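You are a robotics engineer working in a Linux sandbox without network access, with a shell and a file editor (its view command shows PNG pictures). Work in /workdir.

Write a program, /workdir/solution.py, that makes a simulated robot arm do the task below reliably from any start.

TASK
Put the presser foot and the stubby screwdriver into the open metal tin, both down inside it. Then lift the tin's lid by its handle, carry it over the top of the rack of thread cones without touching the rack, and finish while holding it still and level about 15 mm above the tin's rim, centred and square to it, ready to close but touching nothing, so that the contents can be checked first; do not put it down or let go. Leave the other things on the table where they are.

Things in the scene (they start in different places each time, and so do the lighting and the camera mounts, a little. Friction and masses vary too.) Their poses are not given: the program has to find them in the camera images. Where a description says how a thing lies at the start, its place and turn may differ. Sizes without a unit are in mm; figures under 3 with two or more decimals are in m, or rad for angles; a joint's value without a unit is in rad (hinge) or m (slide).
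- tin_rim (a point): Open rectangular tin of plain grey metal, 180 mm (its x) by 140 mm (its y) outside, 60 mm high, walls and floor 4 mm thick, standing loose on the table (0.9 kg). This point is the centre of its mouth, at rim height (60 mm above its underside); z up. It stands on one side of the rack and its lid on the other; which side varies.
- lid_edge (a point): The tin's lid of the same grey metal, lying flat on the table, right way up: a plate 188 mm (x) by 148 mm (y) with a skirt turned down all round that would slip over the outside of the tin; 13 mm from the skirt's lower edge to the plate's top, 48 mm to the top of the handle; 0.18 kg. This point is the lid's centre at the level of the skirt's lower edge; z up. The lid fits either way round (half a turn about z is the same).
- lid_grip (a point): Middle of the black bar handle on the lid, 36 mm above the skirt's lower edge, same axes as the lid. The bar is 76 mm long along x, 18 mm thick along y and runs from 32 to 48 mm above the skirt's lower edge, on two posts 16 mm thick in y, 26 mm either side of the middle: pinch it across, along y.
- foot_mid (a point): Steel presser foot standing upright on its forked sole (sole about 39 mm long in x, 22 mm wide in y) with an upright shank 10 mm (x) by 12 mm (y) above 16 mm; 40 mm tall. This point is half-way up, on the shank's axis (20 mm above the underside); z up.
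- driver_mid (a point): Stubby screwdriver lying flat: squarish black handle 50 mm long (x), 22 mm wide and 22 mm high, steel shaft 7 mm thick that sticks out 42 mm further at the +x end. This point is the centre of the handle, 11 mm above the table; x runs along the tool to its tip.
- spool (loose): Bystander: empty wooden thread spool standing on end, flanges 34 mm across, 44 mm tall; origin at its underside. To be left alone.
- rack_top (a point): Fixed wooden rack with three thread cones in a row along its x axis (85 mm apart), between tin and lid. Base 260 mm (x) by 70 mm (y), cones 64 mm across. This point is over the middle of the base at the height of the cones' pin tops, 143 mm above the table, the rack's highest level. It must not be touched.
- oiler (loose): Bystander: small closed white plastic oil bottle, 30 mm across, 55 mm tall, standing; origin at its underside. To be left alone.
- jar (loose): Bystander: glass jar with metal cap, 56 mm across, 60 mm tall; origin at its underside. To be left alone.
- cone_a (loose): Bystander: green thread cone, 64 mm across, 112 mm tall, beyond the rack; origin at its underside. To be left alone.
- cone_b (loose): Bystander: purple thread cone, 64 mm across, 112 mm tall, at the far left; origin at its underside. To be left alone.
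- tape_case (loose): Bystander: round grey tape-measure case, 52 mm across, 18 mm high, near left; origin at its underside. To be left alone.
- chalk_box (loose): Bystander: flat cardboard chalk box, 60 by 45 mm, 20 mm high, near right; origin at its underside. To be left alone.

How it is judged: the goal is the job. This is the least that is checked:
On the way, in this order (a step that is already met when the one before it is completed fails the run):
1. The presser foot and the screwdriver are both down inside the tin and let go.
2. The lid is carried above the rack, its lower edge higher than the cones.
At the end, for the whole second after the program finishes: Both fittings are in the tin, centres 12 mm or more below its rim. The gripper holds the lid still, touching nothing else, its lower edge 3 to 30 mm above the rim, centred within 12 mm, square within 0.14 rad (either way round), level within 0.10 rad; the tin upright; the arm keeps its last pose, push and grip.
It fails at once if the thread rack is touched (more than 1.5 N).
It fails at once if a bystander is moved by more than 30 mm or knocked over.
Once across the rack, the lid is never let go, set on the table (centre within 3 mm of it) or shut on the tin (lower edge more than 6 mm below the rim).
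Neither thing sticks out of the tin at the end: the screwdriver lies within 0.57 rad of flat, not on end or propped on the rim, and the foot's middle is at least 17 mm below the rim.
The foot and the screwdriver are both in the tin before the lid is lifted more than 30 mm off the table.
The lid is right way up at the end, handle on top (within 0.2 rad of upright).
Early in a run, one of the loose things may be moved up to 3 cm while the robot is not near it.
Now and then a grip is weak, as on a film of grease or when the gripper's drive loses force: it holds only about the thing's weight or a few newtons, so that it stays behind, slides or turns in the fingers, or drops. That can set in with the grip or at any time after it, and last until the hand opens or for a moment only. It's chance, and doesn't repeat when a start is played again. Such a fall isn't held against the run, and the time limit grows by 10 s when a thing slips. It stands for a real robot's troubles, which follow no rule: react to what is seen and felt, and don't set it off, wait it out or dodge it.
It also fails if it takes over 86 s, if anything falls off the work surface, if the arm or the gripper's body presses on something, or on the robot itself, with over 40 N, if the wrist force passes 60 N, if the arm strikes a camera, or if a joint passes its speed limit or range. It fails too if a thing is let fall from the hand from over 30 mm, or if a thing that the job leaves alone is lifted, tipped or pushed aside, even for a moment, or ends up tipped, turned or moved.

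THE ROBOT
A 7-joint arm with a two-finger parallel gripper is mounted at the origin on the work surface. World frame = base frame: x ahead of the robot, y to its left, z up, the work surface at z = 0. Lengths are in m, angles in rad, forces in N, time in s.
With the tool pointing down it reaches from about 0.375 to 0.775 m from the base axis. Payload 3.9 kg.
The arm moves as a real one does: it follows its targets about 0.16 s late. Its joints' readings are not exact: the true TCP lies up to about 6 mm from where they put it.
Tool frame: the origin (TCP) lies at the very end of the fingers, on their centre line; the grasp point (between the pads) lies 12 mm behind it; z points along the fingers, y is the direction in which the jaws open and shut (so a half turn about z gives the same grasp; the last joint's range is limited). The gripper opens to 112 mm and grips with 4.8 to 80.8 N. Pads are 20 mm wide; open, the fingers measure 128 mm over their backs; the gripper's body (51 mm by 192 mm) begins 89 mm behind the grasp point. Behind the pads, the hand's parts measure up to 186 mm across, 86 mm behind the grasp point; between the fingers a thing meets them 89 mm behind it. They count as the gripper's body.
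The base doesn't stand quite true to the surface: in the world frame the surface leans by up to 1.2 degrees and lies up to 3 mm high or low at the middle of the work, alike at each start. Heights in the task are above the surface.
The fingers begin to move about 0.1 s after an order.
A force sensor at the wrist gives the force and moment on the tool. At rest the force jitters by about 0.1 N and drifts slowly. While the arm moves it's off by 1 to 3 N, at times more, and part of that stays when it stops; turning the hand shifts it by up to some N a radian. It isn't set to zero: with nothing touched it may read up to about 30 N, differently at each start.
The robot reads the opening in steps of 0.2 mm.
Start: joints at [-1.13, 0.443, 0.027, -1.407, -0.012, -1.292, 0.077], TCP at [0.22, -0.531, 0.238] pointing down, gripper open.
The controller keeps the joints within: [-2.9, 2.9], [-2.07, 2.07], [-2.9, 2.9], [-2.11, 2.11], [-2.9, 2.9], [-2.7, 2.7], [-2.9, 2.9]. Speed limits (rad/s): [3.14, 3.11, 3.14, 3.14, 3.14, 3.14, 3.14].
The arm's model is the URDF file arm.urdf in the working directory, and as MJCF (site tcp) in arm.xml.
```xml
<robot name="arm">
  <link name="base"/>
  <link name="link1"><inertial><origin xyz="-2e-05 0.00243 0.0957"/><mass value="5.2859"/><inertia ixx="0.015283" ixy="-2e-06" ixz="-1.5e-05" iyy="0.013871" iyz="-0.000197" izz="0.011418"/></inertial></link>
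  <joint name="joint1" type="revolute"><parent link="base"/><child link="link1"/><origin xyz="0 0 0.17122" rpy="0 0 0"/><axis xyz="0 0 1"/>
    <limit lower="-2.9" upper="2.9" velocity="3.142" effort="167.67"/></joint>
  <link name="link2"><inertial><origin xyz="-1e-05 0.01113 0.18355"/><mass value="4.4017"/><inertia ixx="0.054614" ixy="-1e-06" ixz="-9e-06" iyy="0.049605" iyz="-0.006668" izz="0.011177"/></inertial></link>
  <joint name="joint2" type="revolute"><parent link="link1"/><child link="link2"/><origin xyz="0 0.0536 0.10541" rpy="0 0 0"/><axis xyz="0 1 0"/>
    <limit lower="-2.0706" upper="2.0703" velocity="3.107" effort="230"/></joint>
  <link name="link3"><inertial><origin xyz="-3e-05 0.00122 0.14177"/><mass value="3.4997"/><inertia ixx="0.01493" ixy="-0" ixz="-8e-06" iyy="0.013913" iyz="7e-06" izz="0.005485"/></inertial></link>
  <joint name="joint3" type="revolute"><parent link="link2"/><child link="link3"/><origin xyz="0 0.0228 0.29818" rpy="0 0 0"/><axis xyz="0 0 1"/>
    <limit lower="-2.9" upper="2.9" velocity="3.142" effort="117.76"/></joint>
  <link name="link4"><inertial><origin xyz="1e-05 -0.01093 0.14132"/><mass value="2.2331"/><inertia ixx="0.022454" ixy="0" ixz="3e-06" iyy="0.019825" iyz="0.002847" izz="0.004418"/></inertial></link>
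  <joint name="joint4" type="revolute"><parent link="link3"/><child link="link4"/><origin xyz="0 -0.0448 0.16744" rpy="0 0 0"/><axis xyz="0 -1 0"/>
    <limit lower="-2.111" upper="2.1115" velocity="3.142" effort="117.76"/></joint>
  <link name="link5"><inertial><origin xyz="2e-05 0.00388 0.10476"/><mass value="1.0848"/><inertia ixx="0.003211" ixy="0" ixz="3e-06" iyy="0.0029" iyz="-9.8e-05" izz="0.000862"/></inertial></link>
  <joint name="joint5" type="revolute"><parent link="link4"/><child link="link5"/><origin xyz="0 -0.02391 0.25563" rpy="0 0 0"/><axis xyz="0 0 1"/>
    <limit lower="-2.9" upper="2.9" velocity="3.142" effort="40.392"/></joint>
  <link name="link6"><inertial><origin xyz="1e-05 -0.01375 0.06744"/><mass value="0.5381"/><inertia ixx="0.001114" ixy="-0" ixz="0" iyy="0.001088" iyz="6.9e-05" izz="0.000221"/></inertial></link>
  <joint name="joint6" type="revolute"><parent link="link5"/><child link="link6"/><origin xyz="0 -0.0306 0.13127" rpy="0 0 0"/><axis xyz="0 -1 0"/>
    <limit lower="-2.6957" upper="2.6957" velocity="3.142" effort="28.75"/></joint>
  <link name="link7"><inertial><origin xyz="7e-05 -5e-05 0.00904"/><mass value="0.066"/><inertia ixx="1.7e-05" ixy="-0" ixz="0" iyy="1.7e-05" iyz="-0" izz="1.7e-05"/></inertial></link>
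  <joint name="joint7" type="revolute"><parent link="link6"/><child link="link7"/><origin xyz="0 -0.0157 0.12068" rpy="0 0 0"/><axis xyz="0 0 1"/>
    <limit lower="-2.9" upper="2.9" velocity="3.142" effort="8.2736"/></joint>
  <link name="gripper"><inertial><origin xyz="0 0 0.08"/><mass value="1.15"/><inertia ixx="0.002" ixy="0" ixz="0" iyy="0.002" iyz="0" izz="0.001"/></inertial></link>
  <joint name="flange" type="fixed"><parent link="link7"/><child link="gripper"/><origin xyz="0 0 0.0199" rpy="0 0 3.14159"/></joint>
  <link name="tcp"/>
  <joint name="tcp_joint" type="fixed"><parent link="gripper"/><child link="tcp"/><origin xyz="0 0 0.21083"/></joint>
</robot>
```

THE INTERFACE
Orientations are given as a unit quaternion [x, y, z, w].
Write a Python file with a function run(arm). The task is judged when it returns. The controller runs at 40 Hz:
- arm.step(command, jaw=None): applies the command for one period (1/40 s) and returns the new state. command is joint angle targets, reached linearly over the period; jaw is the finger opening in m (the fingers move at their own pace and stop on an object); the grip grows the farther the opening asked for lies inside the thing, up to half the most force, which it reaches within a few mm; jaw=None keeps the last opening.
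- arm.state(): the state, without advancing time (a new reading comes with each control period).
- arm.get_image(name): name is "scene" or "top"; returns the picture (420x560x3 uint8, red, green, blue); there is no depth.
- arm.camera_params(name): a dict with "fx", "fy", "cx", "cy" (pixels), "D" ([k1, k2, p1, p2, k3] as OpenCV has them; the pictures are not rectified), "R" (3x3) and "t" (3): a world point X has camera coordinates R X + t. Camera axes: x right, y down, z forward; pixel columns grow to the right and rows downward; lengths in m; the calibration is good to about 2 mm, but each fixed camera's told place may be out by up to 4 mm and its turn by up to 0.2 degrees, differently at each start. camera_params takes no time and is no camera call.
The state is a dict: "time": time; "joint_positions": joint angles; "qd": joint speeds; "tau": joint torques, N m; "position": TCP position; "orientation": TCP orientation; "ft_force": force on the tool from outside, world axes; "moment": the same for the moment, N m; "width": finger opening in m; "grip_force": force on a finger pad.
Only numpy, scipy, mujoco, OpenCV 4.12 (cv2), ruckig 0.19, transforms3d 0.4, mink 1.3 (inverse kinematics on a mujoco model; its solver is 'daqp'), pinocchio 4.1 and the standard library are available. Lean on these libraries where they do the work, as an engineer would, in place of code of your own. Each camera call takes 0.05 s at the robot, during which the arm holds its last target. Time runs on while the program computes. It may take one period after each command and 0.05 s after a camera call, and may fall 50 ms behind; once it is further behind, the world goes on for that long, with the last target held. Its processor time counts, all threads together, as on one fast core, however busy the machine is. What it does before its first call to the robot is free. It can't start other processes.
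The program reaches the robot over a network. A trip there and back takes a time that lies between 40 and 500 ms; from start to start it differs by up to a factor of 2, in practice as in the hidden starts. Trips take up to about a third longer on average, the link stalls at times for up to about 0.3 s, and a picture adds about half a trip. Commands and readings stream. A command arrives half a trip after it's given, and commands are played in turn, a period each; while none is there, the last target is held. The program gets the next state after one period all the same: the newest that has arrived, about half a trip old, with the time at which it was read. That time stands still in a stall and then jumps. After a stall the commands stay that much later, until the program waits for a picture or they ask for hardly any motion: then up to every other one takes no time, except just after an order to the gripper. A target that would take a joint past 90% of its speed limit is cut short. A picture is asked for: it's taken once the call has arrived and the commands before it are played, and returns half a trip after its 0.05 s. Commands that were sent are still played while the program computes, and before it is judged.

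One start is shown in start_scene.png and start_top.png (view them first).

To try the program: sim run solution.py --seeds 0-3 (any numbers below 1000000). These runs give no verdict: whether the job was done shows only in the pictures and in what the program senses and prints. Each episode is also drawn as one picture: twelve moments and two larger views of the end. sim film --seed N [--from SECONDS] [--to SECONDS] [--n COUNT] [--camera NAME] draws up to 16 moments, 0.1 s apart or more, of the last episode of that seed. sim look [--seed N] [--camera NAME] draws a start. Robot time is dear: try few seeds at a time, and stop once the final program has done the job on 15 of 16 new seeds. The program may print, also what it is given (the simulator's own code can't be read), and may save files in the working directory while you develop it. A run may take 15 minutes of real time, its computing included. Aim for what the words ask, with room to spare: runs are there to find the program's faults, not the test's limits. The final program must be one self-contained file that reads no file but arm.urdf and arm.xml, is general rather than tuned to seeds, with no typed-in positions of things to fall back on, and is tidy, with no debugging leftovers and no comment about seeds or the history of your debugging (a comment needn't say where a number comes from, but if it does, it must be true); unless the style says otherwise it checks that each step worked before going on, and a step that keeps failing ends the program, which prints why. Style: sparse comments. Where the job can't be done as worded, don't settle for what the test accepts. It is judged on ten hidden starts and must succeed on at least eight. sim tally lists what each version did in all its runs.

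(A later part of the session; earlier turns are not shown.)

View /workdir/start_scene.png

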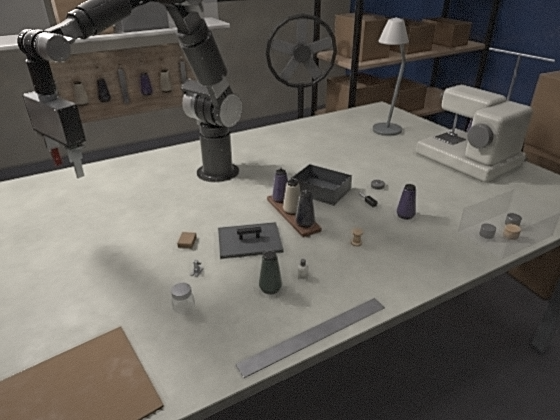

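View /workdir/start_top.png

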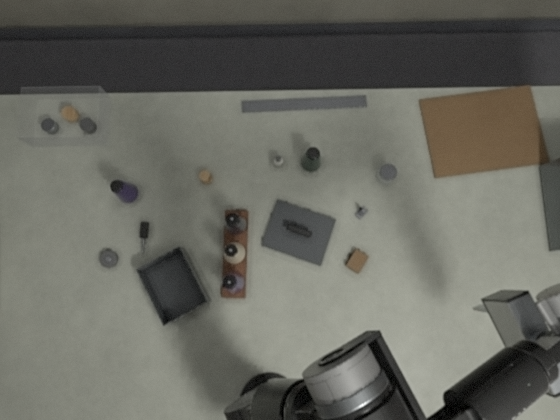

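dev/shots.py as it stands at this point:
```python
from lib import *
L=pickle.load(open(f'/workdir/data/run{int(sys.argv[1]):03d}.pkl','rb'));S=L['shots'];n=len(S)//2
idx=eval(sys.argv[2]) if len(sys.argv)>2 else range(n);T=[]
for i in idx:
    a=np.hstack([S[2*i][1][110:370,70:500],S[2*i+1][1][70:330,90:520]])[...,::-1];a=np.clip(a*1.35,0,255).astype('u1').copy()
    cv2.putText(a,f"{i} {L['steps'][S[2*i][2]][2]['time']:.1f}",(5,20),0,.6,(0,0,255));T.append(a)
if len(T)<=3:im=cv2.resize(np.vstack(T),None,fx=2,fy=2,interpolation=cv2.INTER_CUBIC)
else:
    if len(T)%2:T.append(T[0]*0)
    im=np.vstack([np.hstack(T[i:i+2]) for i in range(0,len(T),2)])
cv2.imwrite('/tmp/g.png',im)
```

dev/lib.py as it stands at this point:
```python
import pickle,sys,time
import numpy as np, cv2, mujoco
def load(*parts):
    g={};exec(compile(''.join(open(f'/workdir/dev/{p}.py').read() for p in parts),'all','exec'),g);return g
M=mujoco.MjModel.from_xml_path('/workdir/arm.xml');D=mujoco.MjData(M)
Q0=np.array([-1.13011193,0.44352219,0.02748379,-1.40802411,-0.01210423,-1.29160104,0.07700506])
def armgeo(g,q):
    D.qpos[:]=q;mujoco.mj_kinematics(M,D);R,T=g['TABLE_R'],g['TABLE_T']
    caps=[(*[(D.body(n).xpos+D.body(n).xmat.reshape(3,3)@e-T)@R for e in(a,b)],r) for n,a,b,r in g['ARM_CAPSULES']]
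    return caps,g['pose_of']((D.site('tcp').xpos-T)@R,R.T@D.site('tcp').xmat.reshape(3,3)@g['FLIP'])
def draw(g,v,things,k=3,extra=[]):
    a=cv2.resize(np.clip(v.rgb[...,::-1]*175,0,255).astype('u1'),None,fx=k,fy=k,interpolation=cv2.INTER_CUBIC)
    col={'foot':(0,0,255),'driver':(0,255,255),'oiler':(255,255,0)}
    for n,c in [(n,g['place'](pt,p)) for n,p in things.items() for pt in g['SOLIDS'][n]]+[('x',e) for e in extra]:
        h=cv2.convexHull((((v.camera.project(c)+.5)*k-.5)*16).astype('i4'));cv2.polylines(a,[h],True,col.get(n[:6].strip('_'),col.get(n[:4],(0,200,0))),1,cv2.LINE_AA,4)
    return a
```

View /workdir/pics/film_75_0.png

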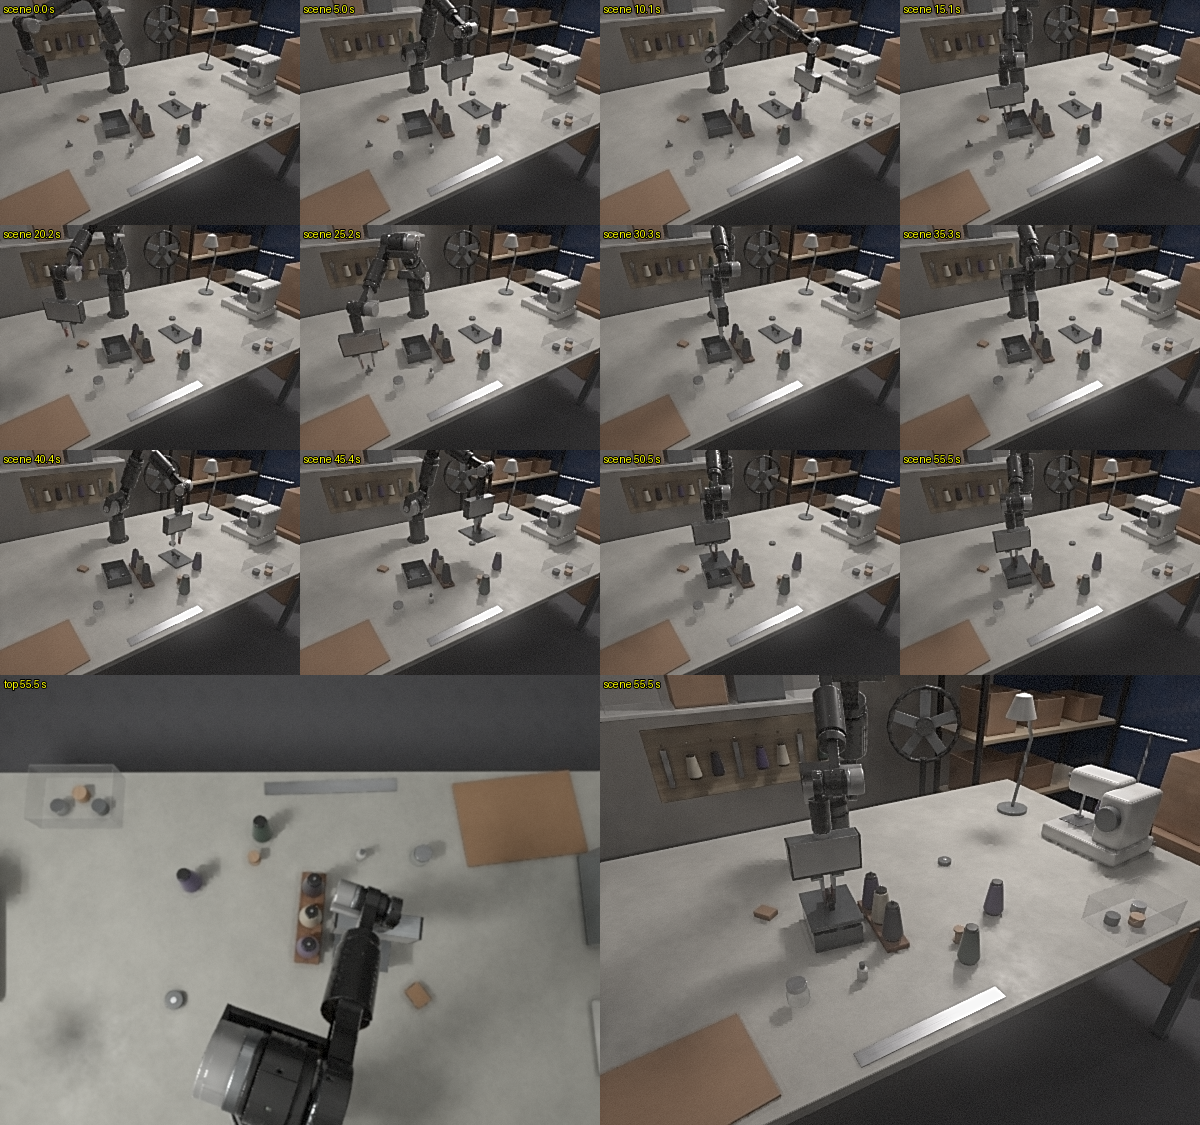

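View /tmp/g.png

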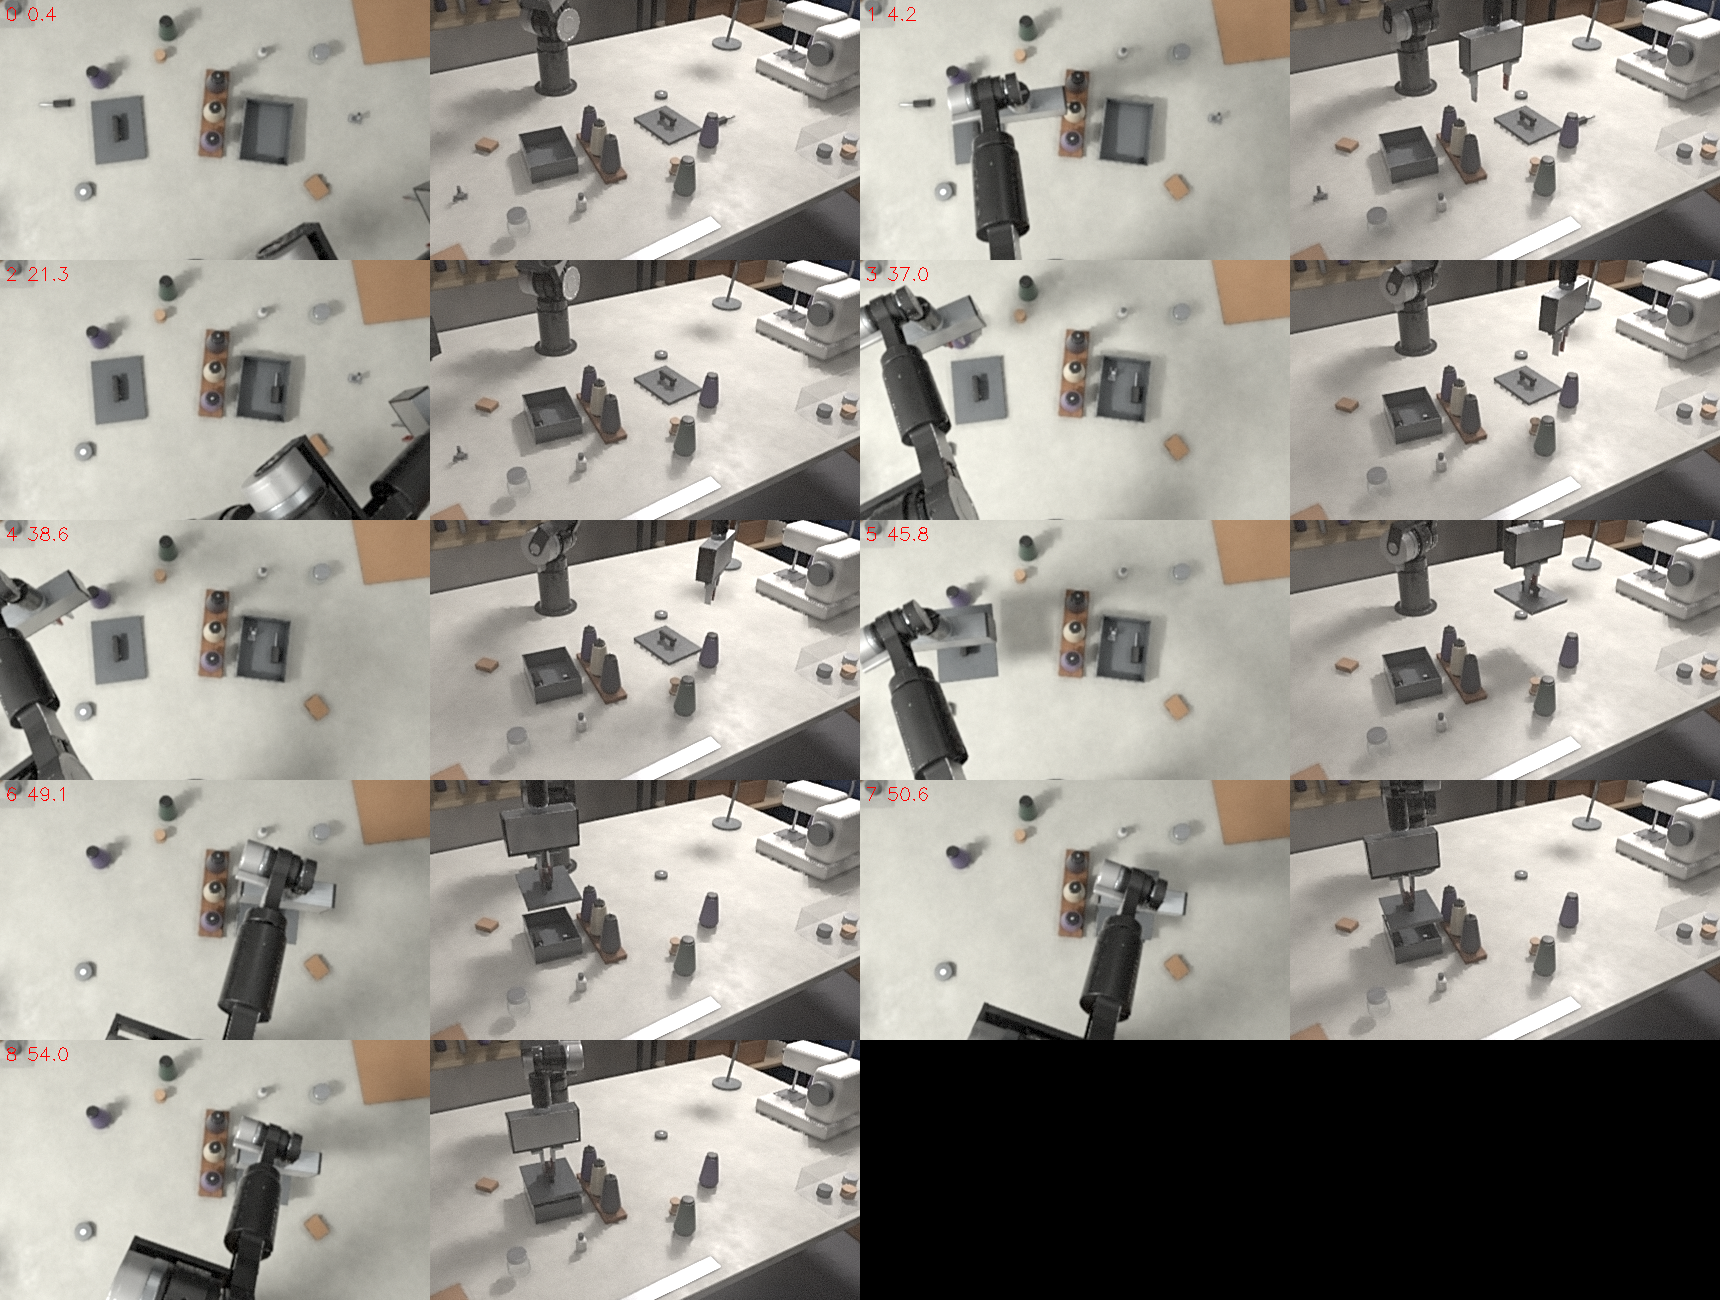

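```bash
cd /workdir; sim film --seed 0 --from 4 --to 19 --n 16 --camera scene; cd dev; python shots.py 1 "[0,2,3]"
```

View /tmp/g.png

```text
picture: /workdir/pics/part_0_0.png
```

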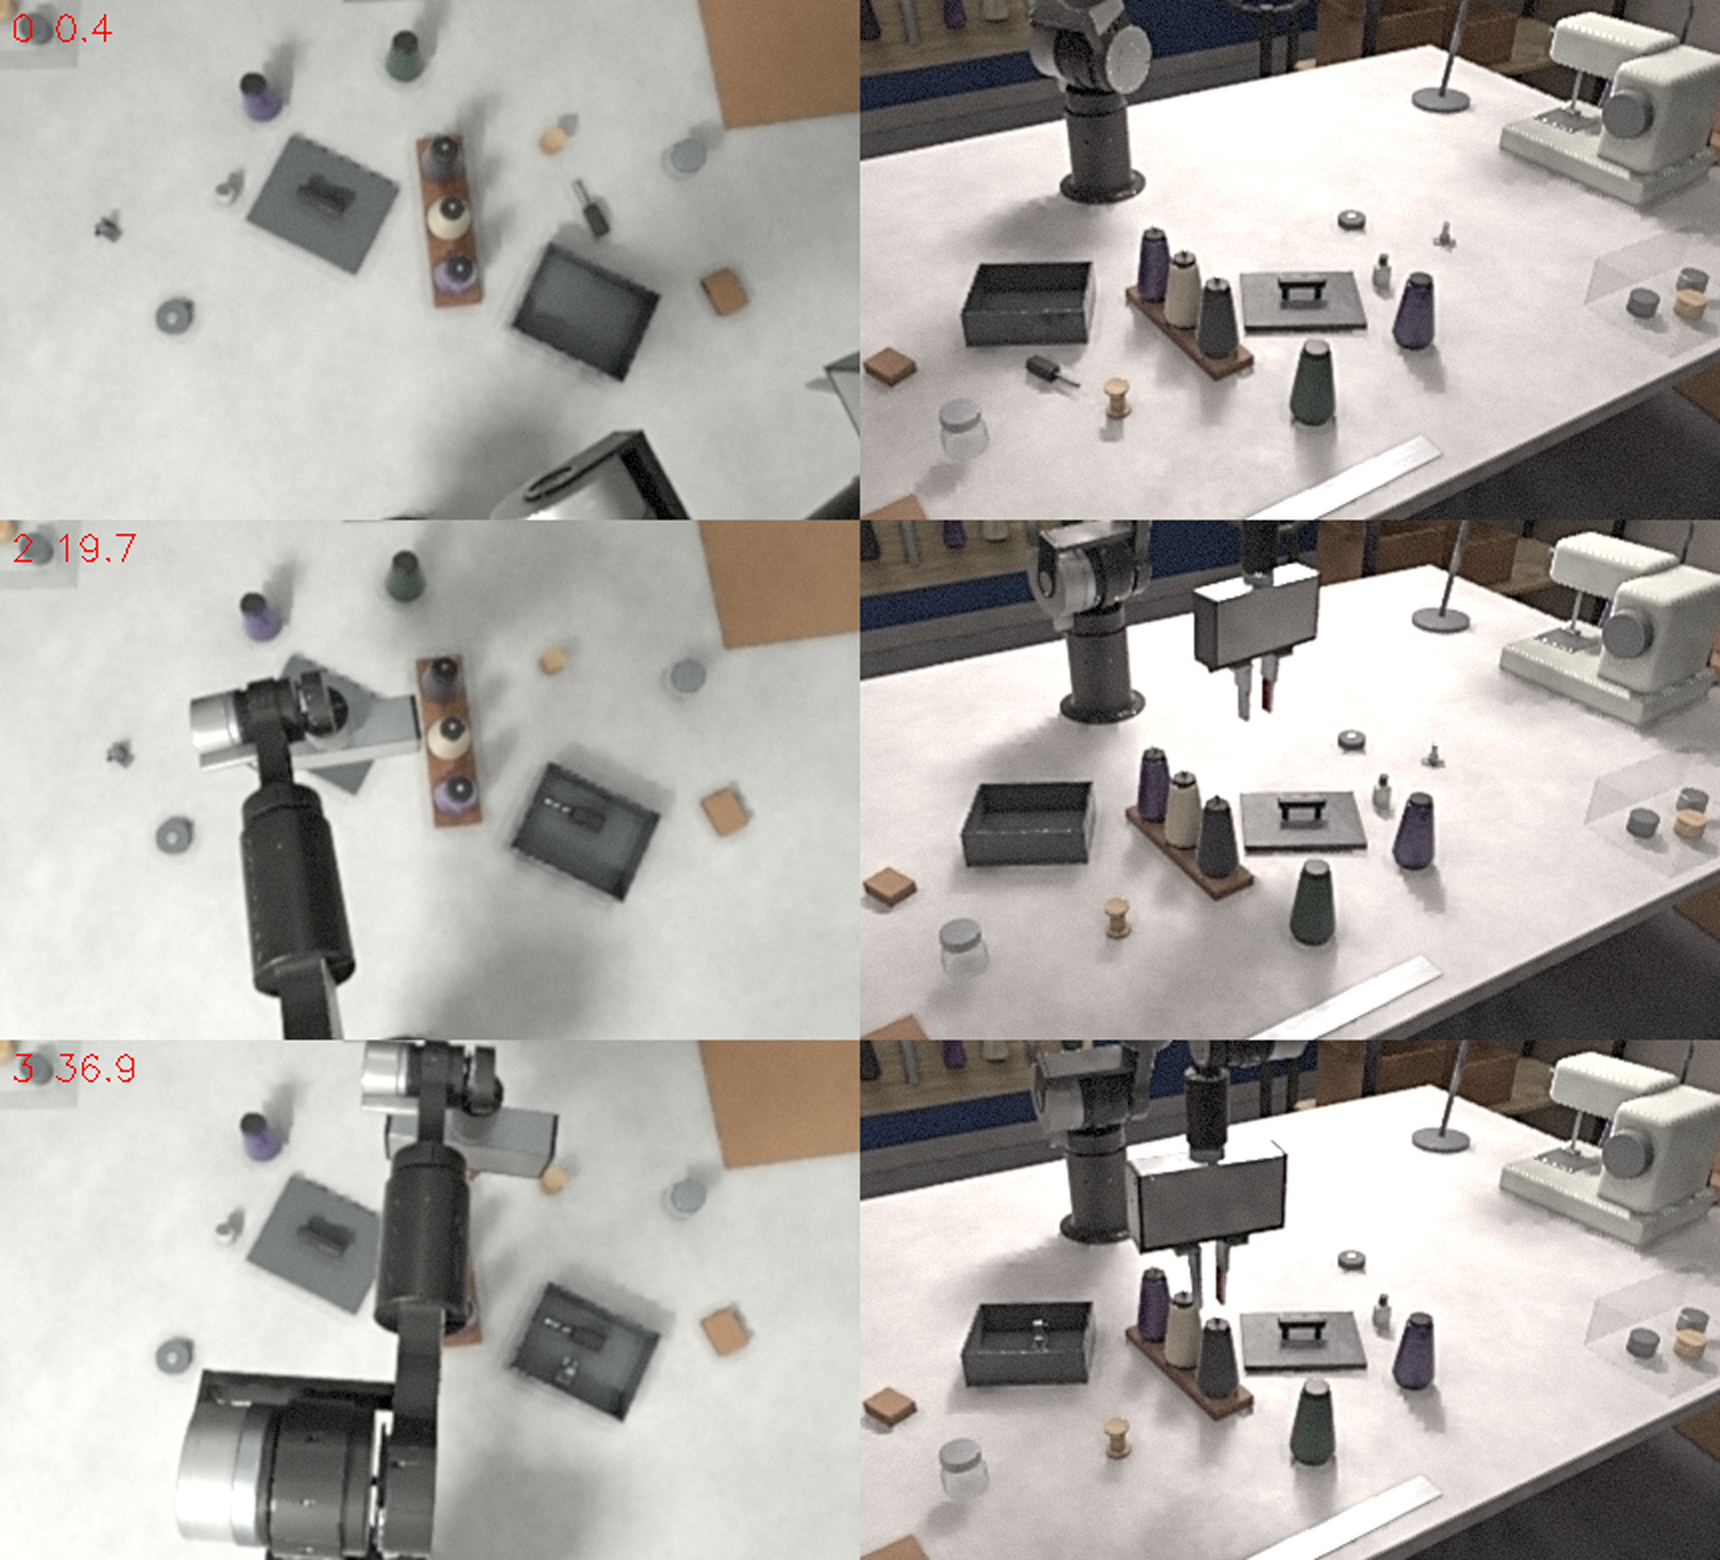

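View /workdir/pics/part_0_0.png

```bash
cd /workdir/dev; python - <<'E'
from lib import *
L=pickle.load(open('/workdir/data/run000.pkl','rb'))
for q,j,s in L['steps'][::12]:
    if 9<s['time']<20:print(round(s['time'],1),s['position'].round(3),s['ft_force'].round(1),s['moment'].round(3),round(s['width'],4),round(s['grip_force'],1))
E
```

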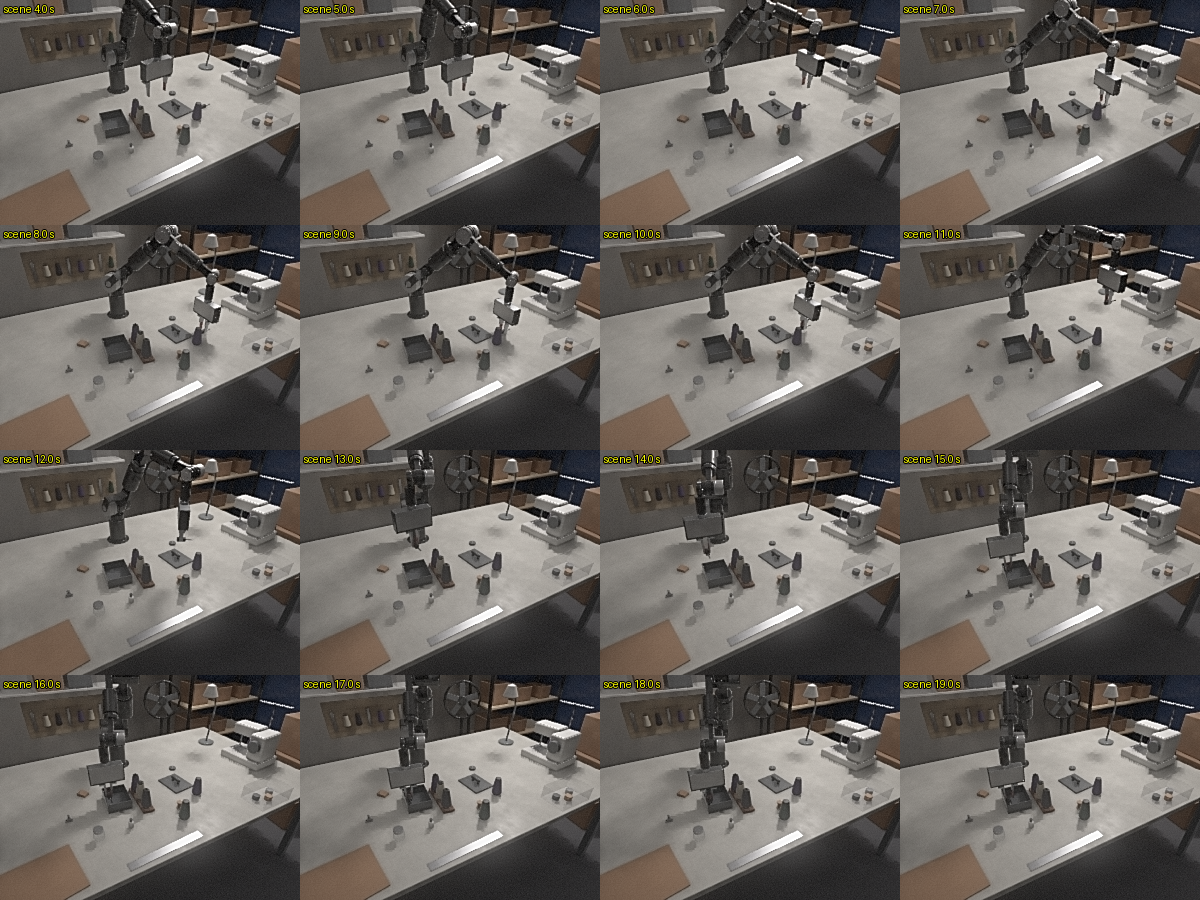

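```text
9.1 [0.534 0.4   0.009] [  4.3   8.2 -16.2] [ 0.26  -0.314 -0.091] 0.0352 0.0
9.3 [0.534 0.401 0.009] [  4.4   8.2 -16.2] [ 0.259 -0.322 -0.093] 0.0221 39.3
9.7 [0.534 0.401 0.009] [  4.3   8.2 -16.2] [ 0.264 -0.327 -0.095] 0.0221 39.3
9.9 [0.531 0.398 0.029] [  3.7   9.  -18.4] [ 0.266 -0.328 -0.091] 0.0221 39.3
10.2 [0.533 0.4   0.093] [  2.4   9.  -16.9] [ 0.261 -0.322 -0.09 ] 0.0221 39.3
10.6 [0.534 0.401 0.159] [  5.1   7.8 -16. ] [ 0.266 -0.321 -0.093] 0.0221 39.3
10.8 [0.534 0.401 0.213] [  3.8   7.2 -17. ] [ 0.262 -0.319 -0.089] 0.0221 39.3
11.2 [0.534 0.402 0.226] [  3.9   8.2 -17.3] [ 0.252 -0.305 -0.088] 0.0221 39.3
11.4 [0.548 0.367 0.228] [  4.2   7.9 -19.1] [ 0.326 -0.307 -0.093] 0.0221 39.3
11.8 [0.577 0.269 0.228] [  5.2   6.3 -16.2] [ 0.249 -0.323 -0.094] 0.0221 39.3
12.1 [0.59  0.143 0.228] [  4.7   9.3 -19. ] [ 0.174 -0.293 -0.088] 0.0221 39.3
12.3 [0.576 0.023 0.228] [  5.7  10.3 -17.9] [ 0.156 -0.247 -0.075] 0.0221 39.3
12.7 [ 0.539 -0.087  0.229] [  4.2   9.5 -16.1] [ 0.147 -0.194 -0.052] 0.0221 39.3
12.9 [ 0.486 -0.176  0.229] [  3.8   7.4 -15.4] [ 0.095 -0.105 -0.024] 0.0221 39.3
13.2 [ 0.449 -0.221  0.229] [  3.9   9.3 -16.8] [ 0.118 -0.052 -0.007] 0.0221 39.3
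13.5 [ 0.442 -0.229  0.228] [  4.    9.9 -16.7] [ 0.194 -0.091  0.002] 0.0221 39.3
13.8 [ 0.442 -0.23   0.211] [  3.3   8.8 -15.5] [ 0.191 -0.084 -0.001] 0.0221 39.3
14.2 [ 0.442 -0.23   0.15 ] [  3.9  11.3 -16.7] [ 0.189 -0.091 -0.004] 0.0221 39.3
14.4 [ 0.441 -0.23   0.09 ] [  4.2   9.9 -18.1] [ 0.191 -0.09  -0.003] 0.0221 39.3
14.8 [ 0.441 -0.23   0.068] [  4.1   9.4 -16.9] [ 0.194 -0.091 -0.001] 0.0221 39.3
15.1 [ 0.441 -0.23   0.067] [  4.1   9.4 -16.6] [ 0.184 -0.089 -0.002] 0.0221 39.3
15.3 [ 0.44  -0.23   0.064] [  4.4   9.2 -17. ] [ 0.187 -0.102 -0.004] 0.0221 39.3
15.7 [ 0.44  -0.23   0.058] [  4.8   8.9 -16.9] [ 0.185 -0.107 -0.009] 0.0221 39.3
15.9 [ 0.44  -0.23   0.052] [  4.3   9.8 -16.9] [ 0.195 -0.099 -0.002] 0.0221 39.3
16.2 [ 0.44  -0.23   0.046] [  4.4   9.1 -16.7] [ 0.191 -0.097 -0.01 ] 0.0221 39.3
16.6 [ 0.44 -0.23  0.04] [  4.    9.6 -17. ] [ 0.19  -0.104 -0.002] 0.0221 39.3
16.9 [ 0.44  -0.23   0.035] [  4.4   9.3 -16.5] [ 0.19  -0.095 -0.003] 0.0221 39.3
17.1 [ 0.44  -0.23   0.029] [  4.    9.8 -16.2] [ 0.19  -0.092 -0.004] 0.0221 39.3
17.4 [ 0.44  -0.23   0.023] [  4.    9.3 -17.1] [ 0.188 -0.095 -0.002] 0.0221 39.3
17.8 [ 0.44  -0.23   0.018] [  3.9   9.4 -16.9] [ 0.178 -0.082 -0.006] 0.0221 39.3
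18.0 [ 0.44  -0.231  0.016] [  4.1   9.6 -16.2] [ 0.2   -0.09  -0.006] 0.0234 0.0
18.3 [ 0.44  -0.231  0.016] [  4.6  11.9 -16. ] [ 0.64  -0.17   0.008] 0.0359 1.3
18.6 [ 0.44  -0.231  0.016] [  4.7  11.7 -16.1] [ 0.581 -0.192  0.008] 0.0361 1.1
18.9 [ 0.435 -0.229  0.028] [  4.1  10.7 -17.7] [ 0.203 -0.092 -0.011] 0.0361 0.0
19.2 [ 0.438 -0.23   0.076] [  2.3   9.3 -15.7] [ 0.192 -0.107 -0.004] 0.0361 0.0
19.6 [ 0.44  -0.231  0.094] [  4.1   9.5 -16.5] [ 0.2   -0.09  -0.002] 0.0361 0.0
19.9 [ 0.439 -0.269  0.111] [  3.5   9.6 -18.2] [ 0.323 -0.113  0.017] 0.0361 0.0
```

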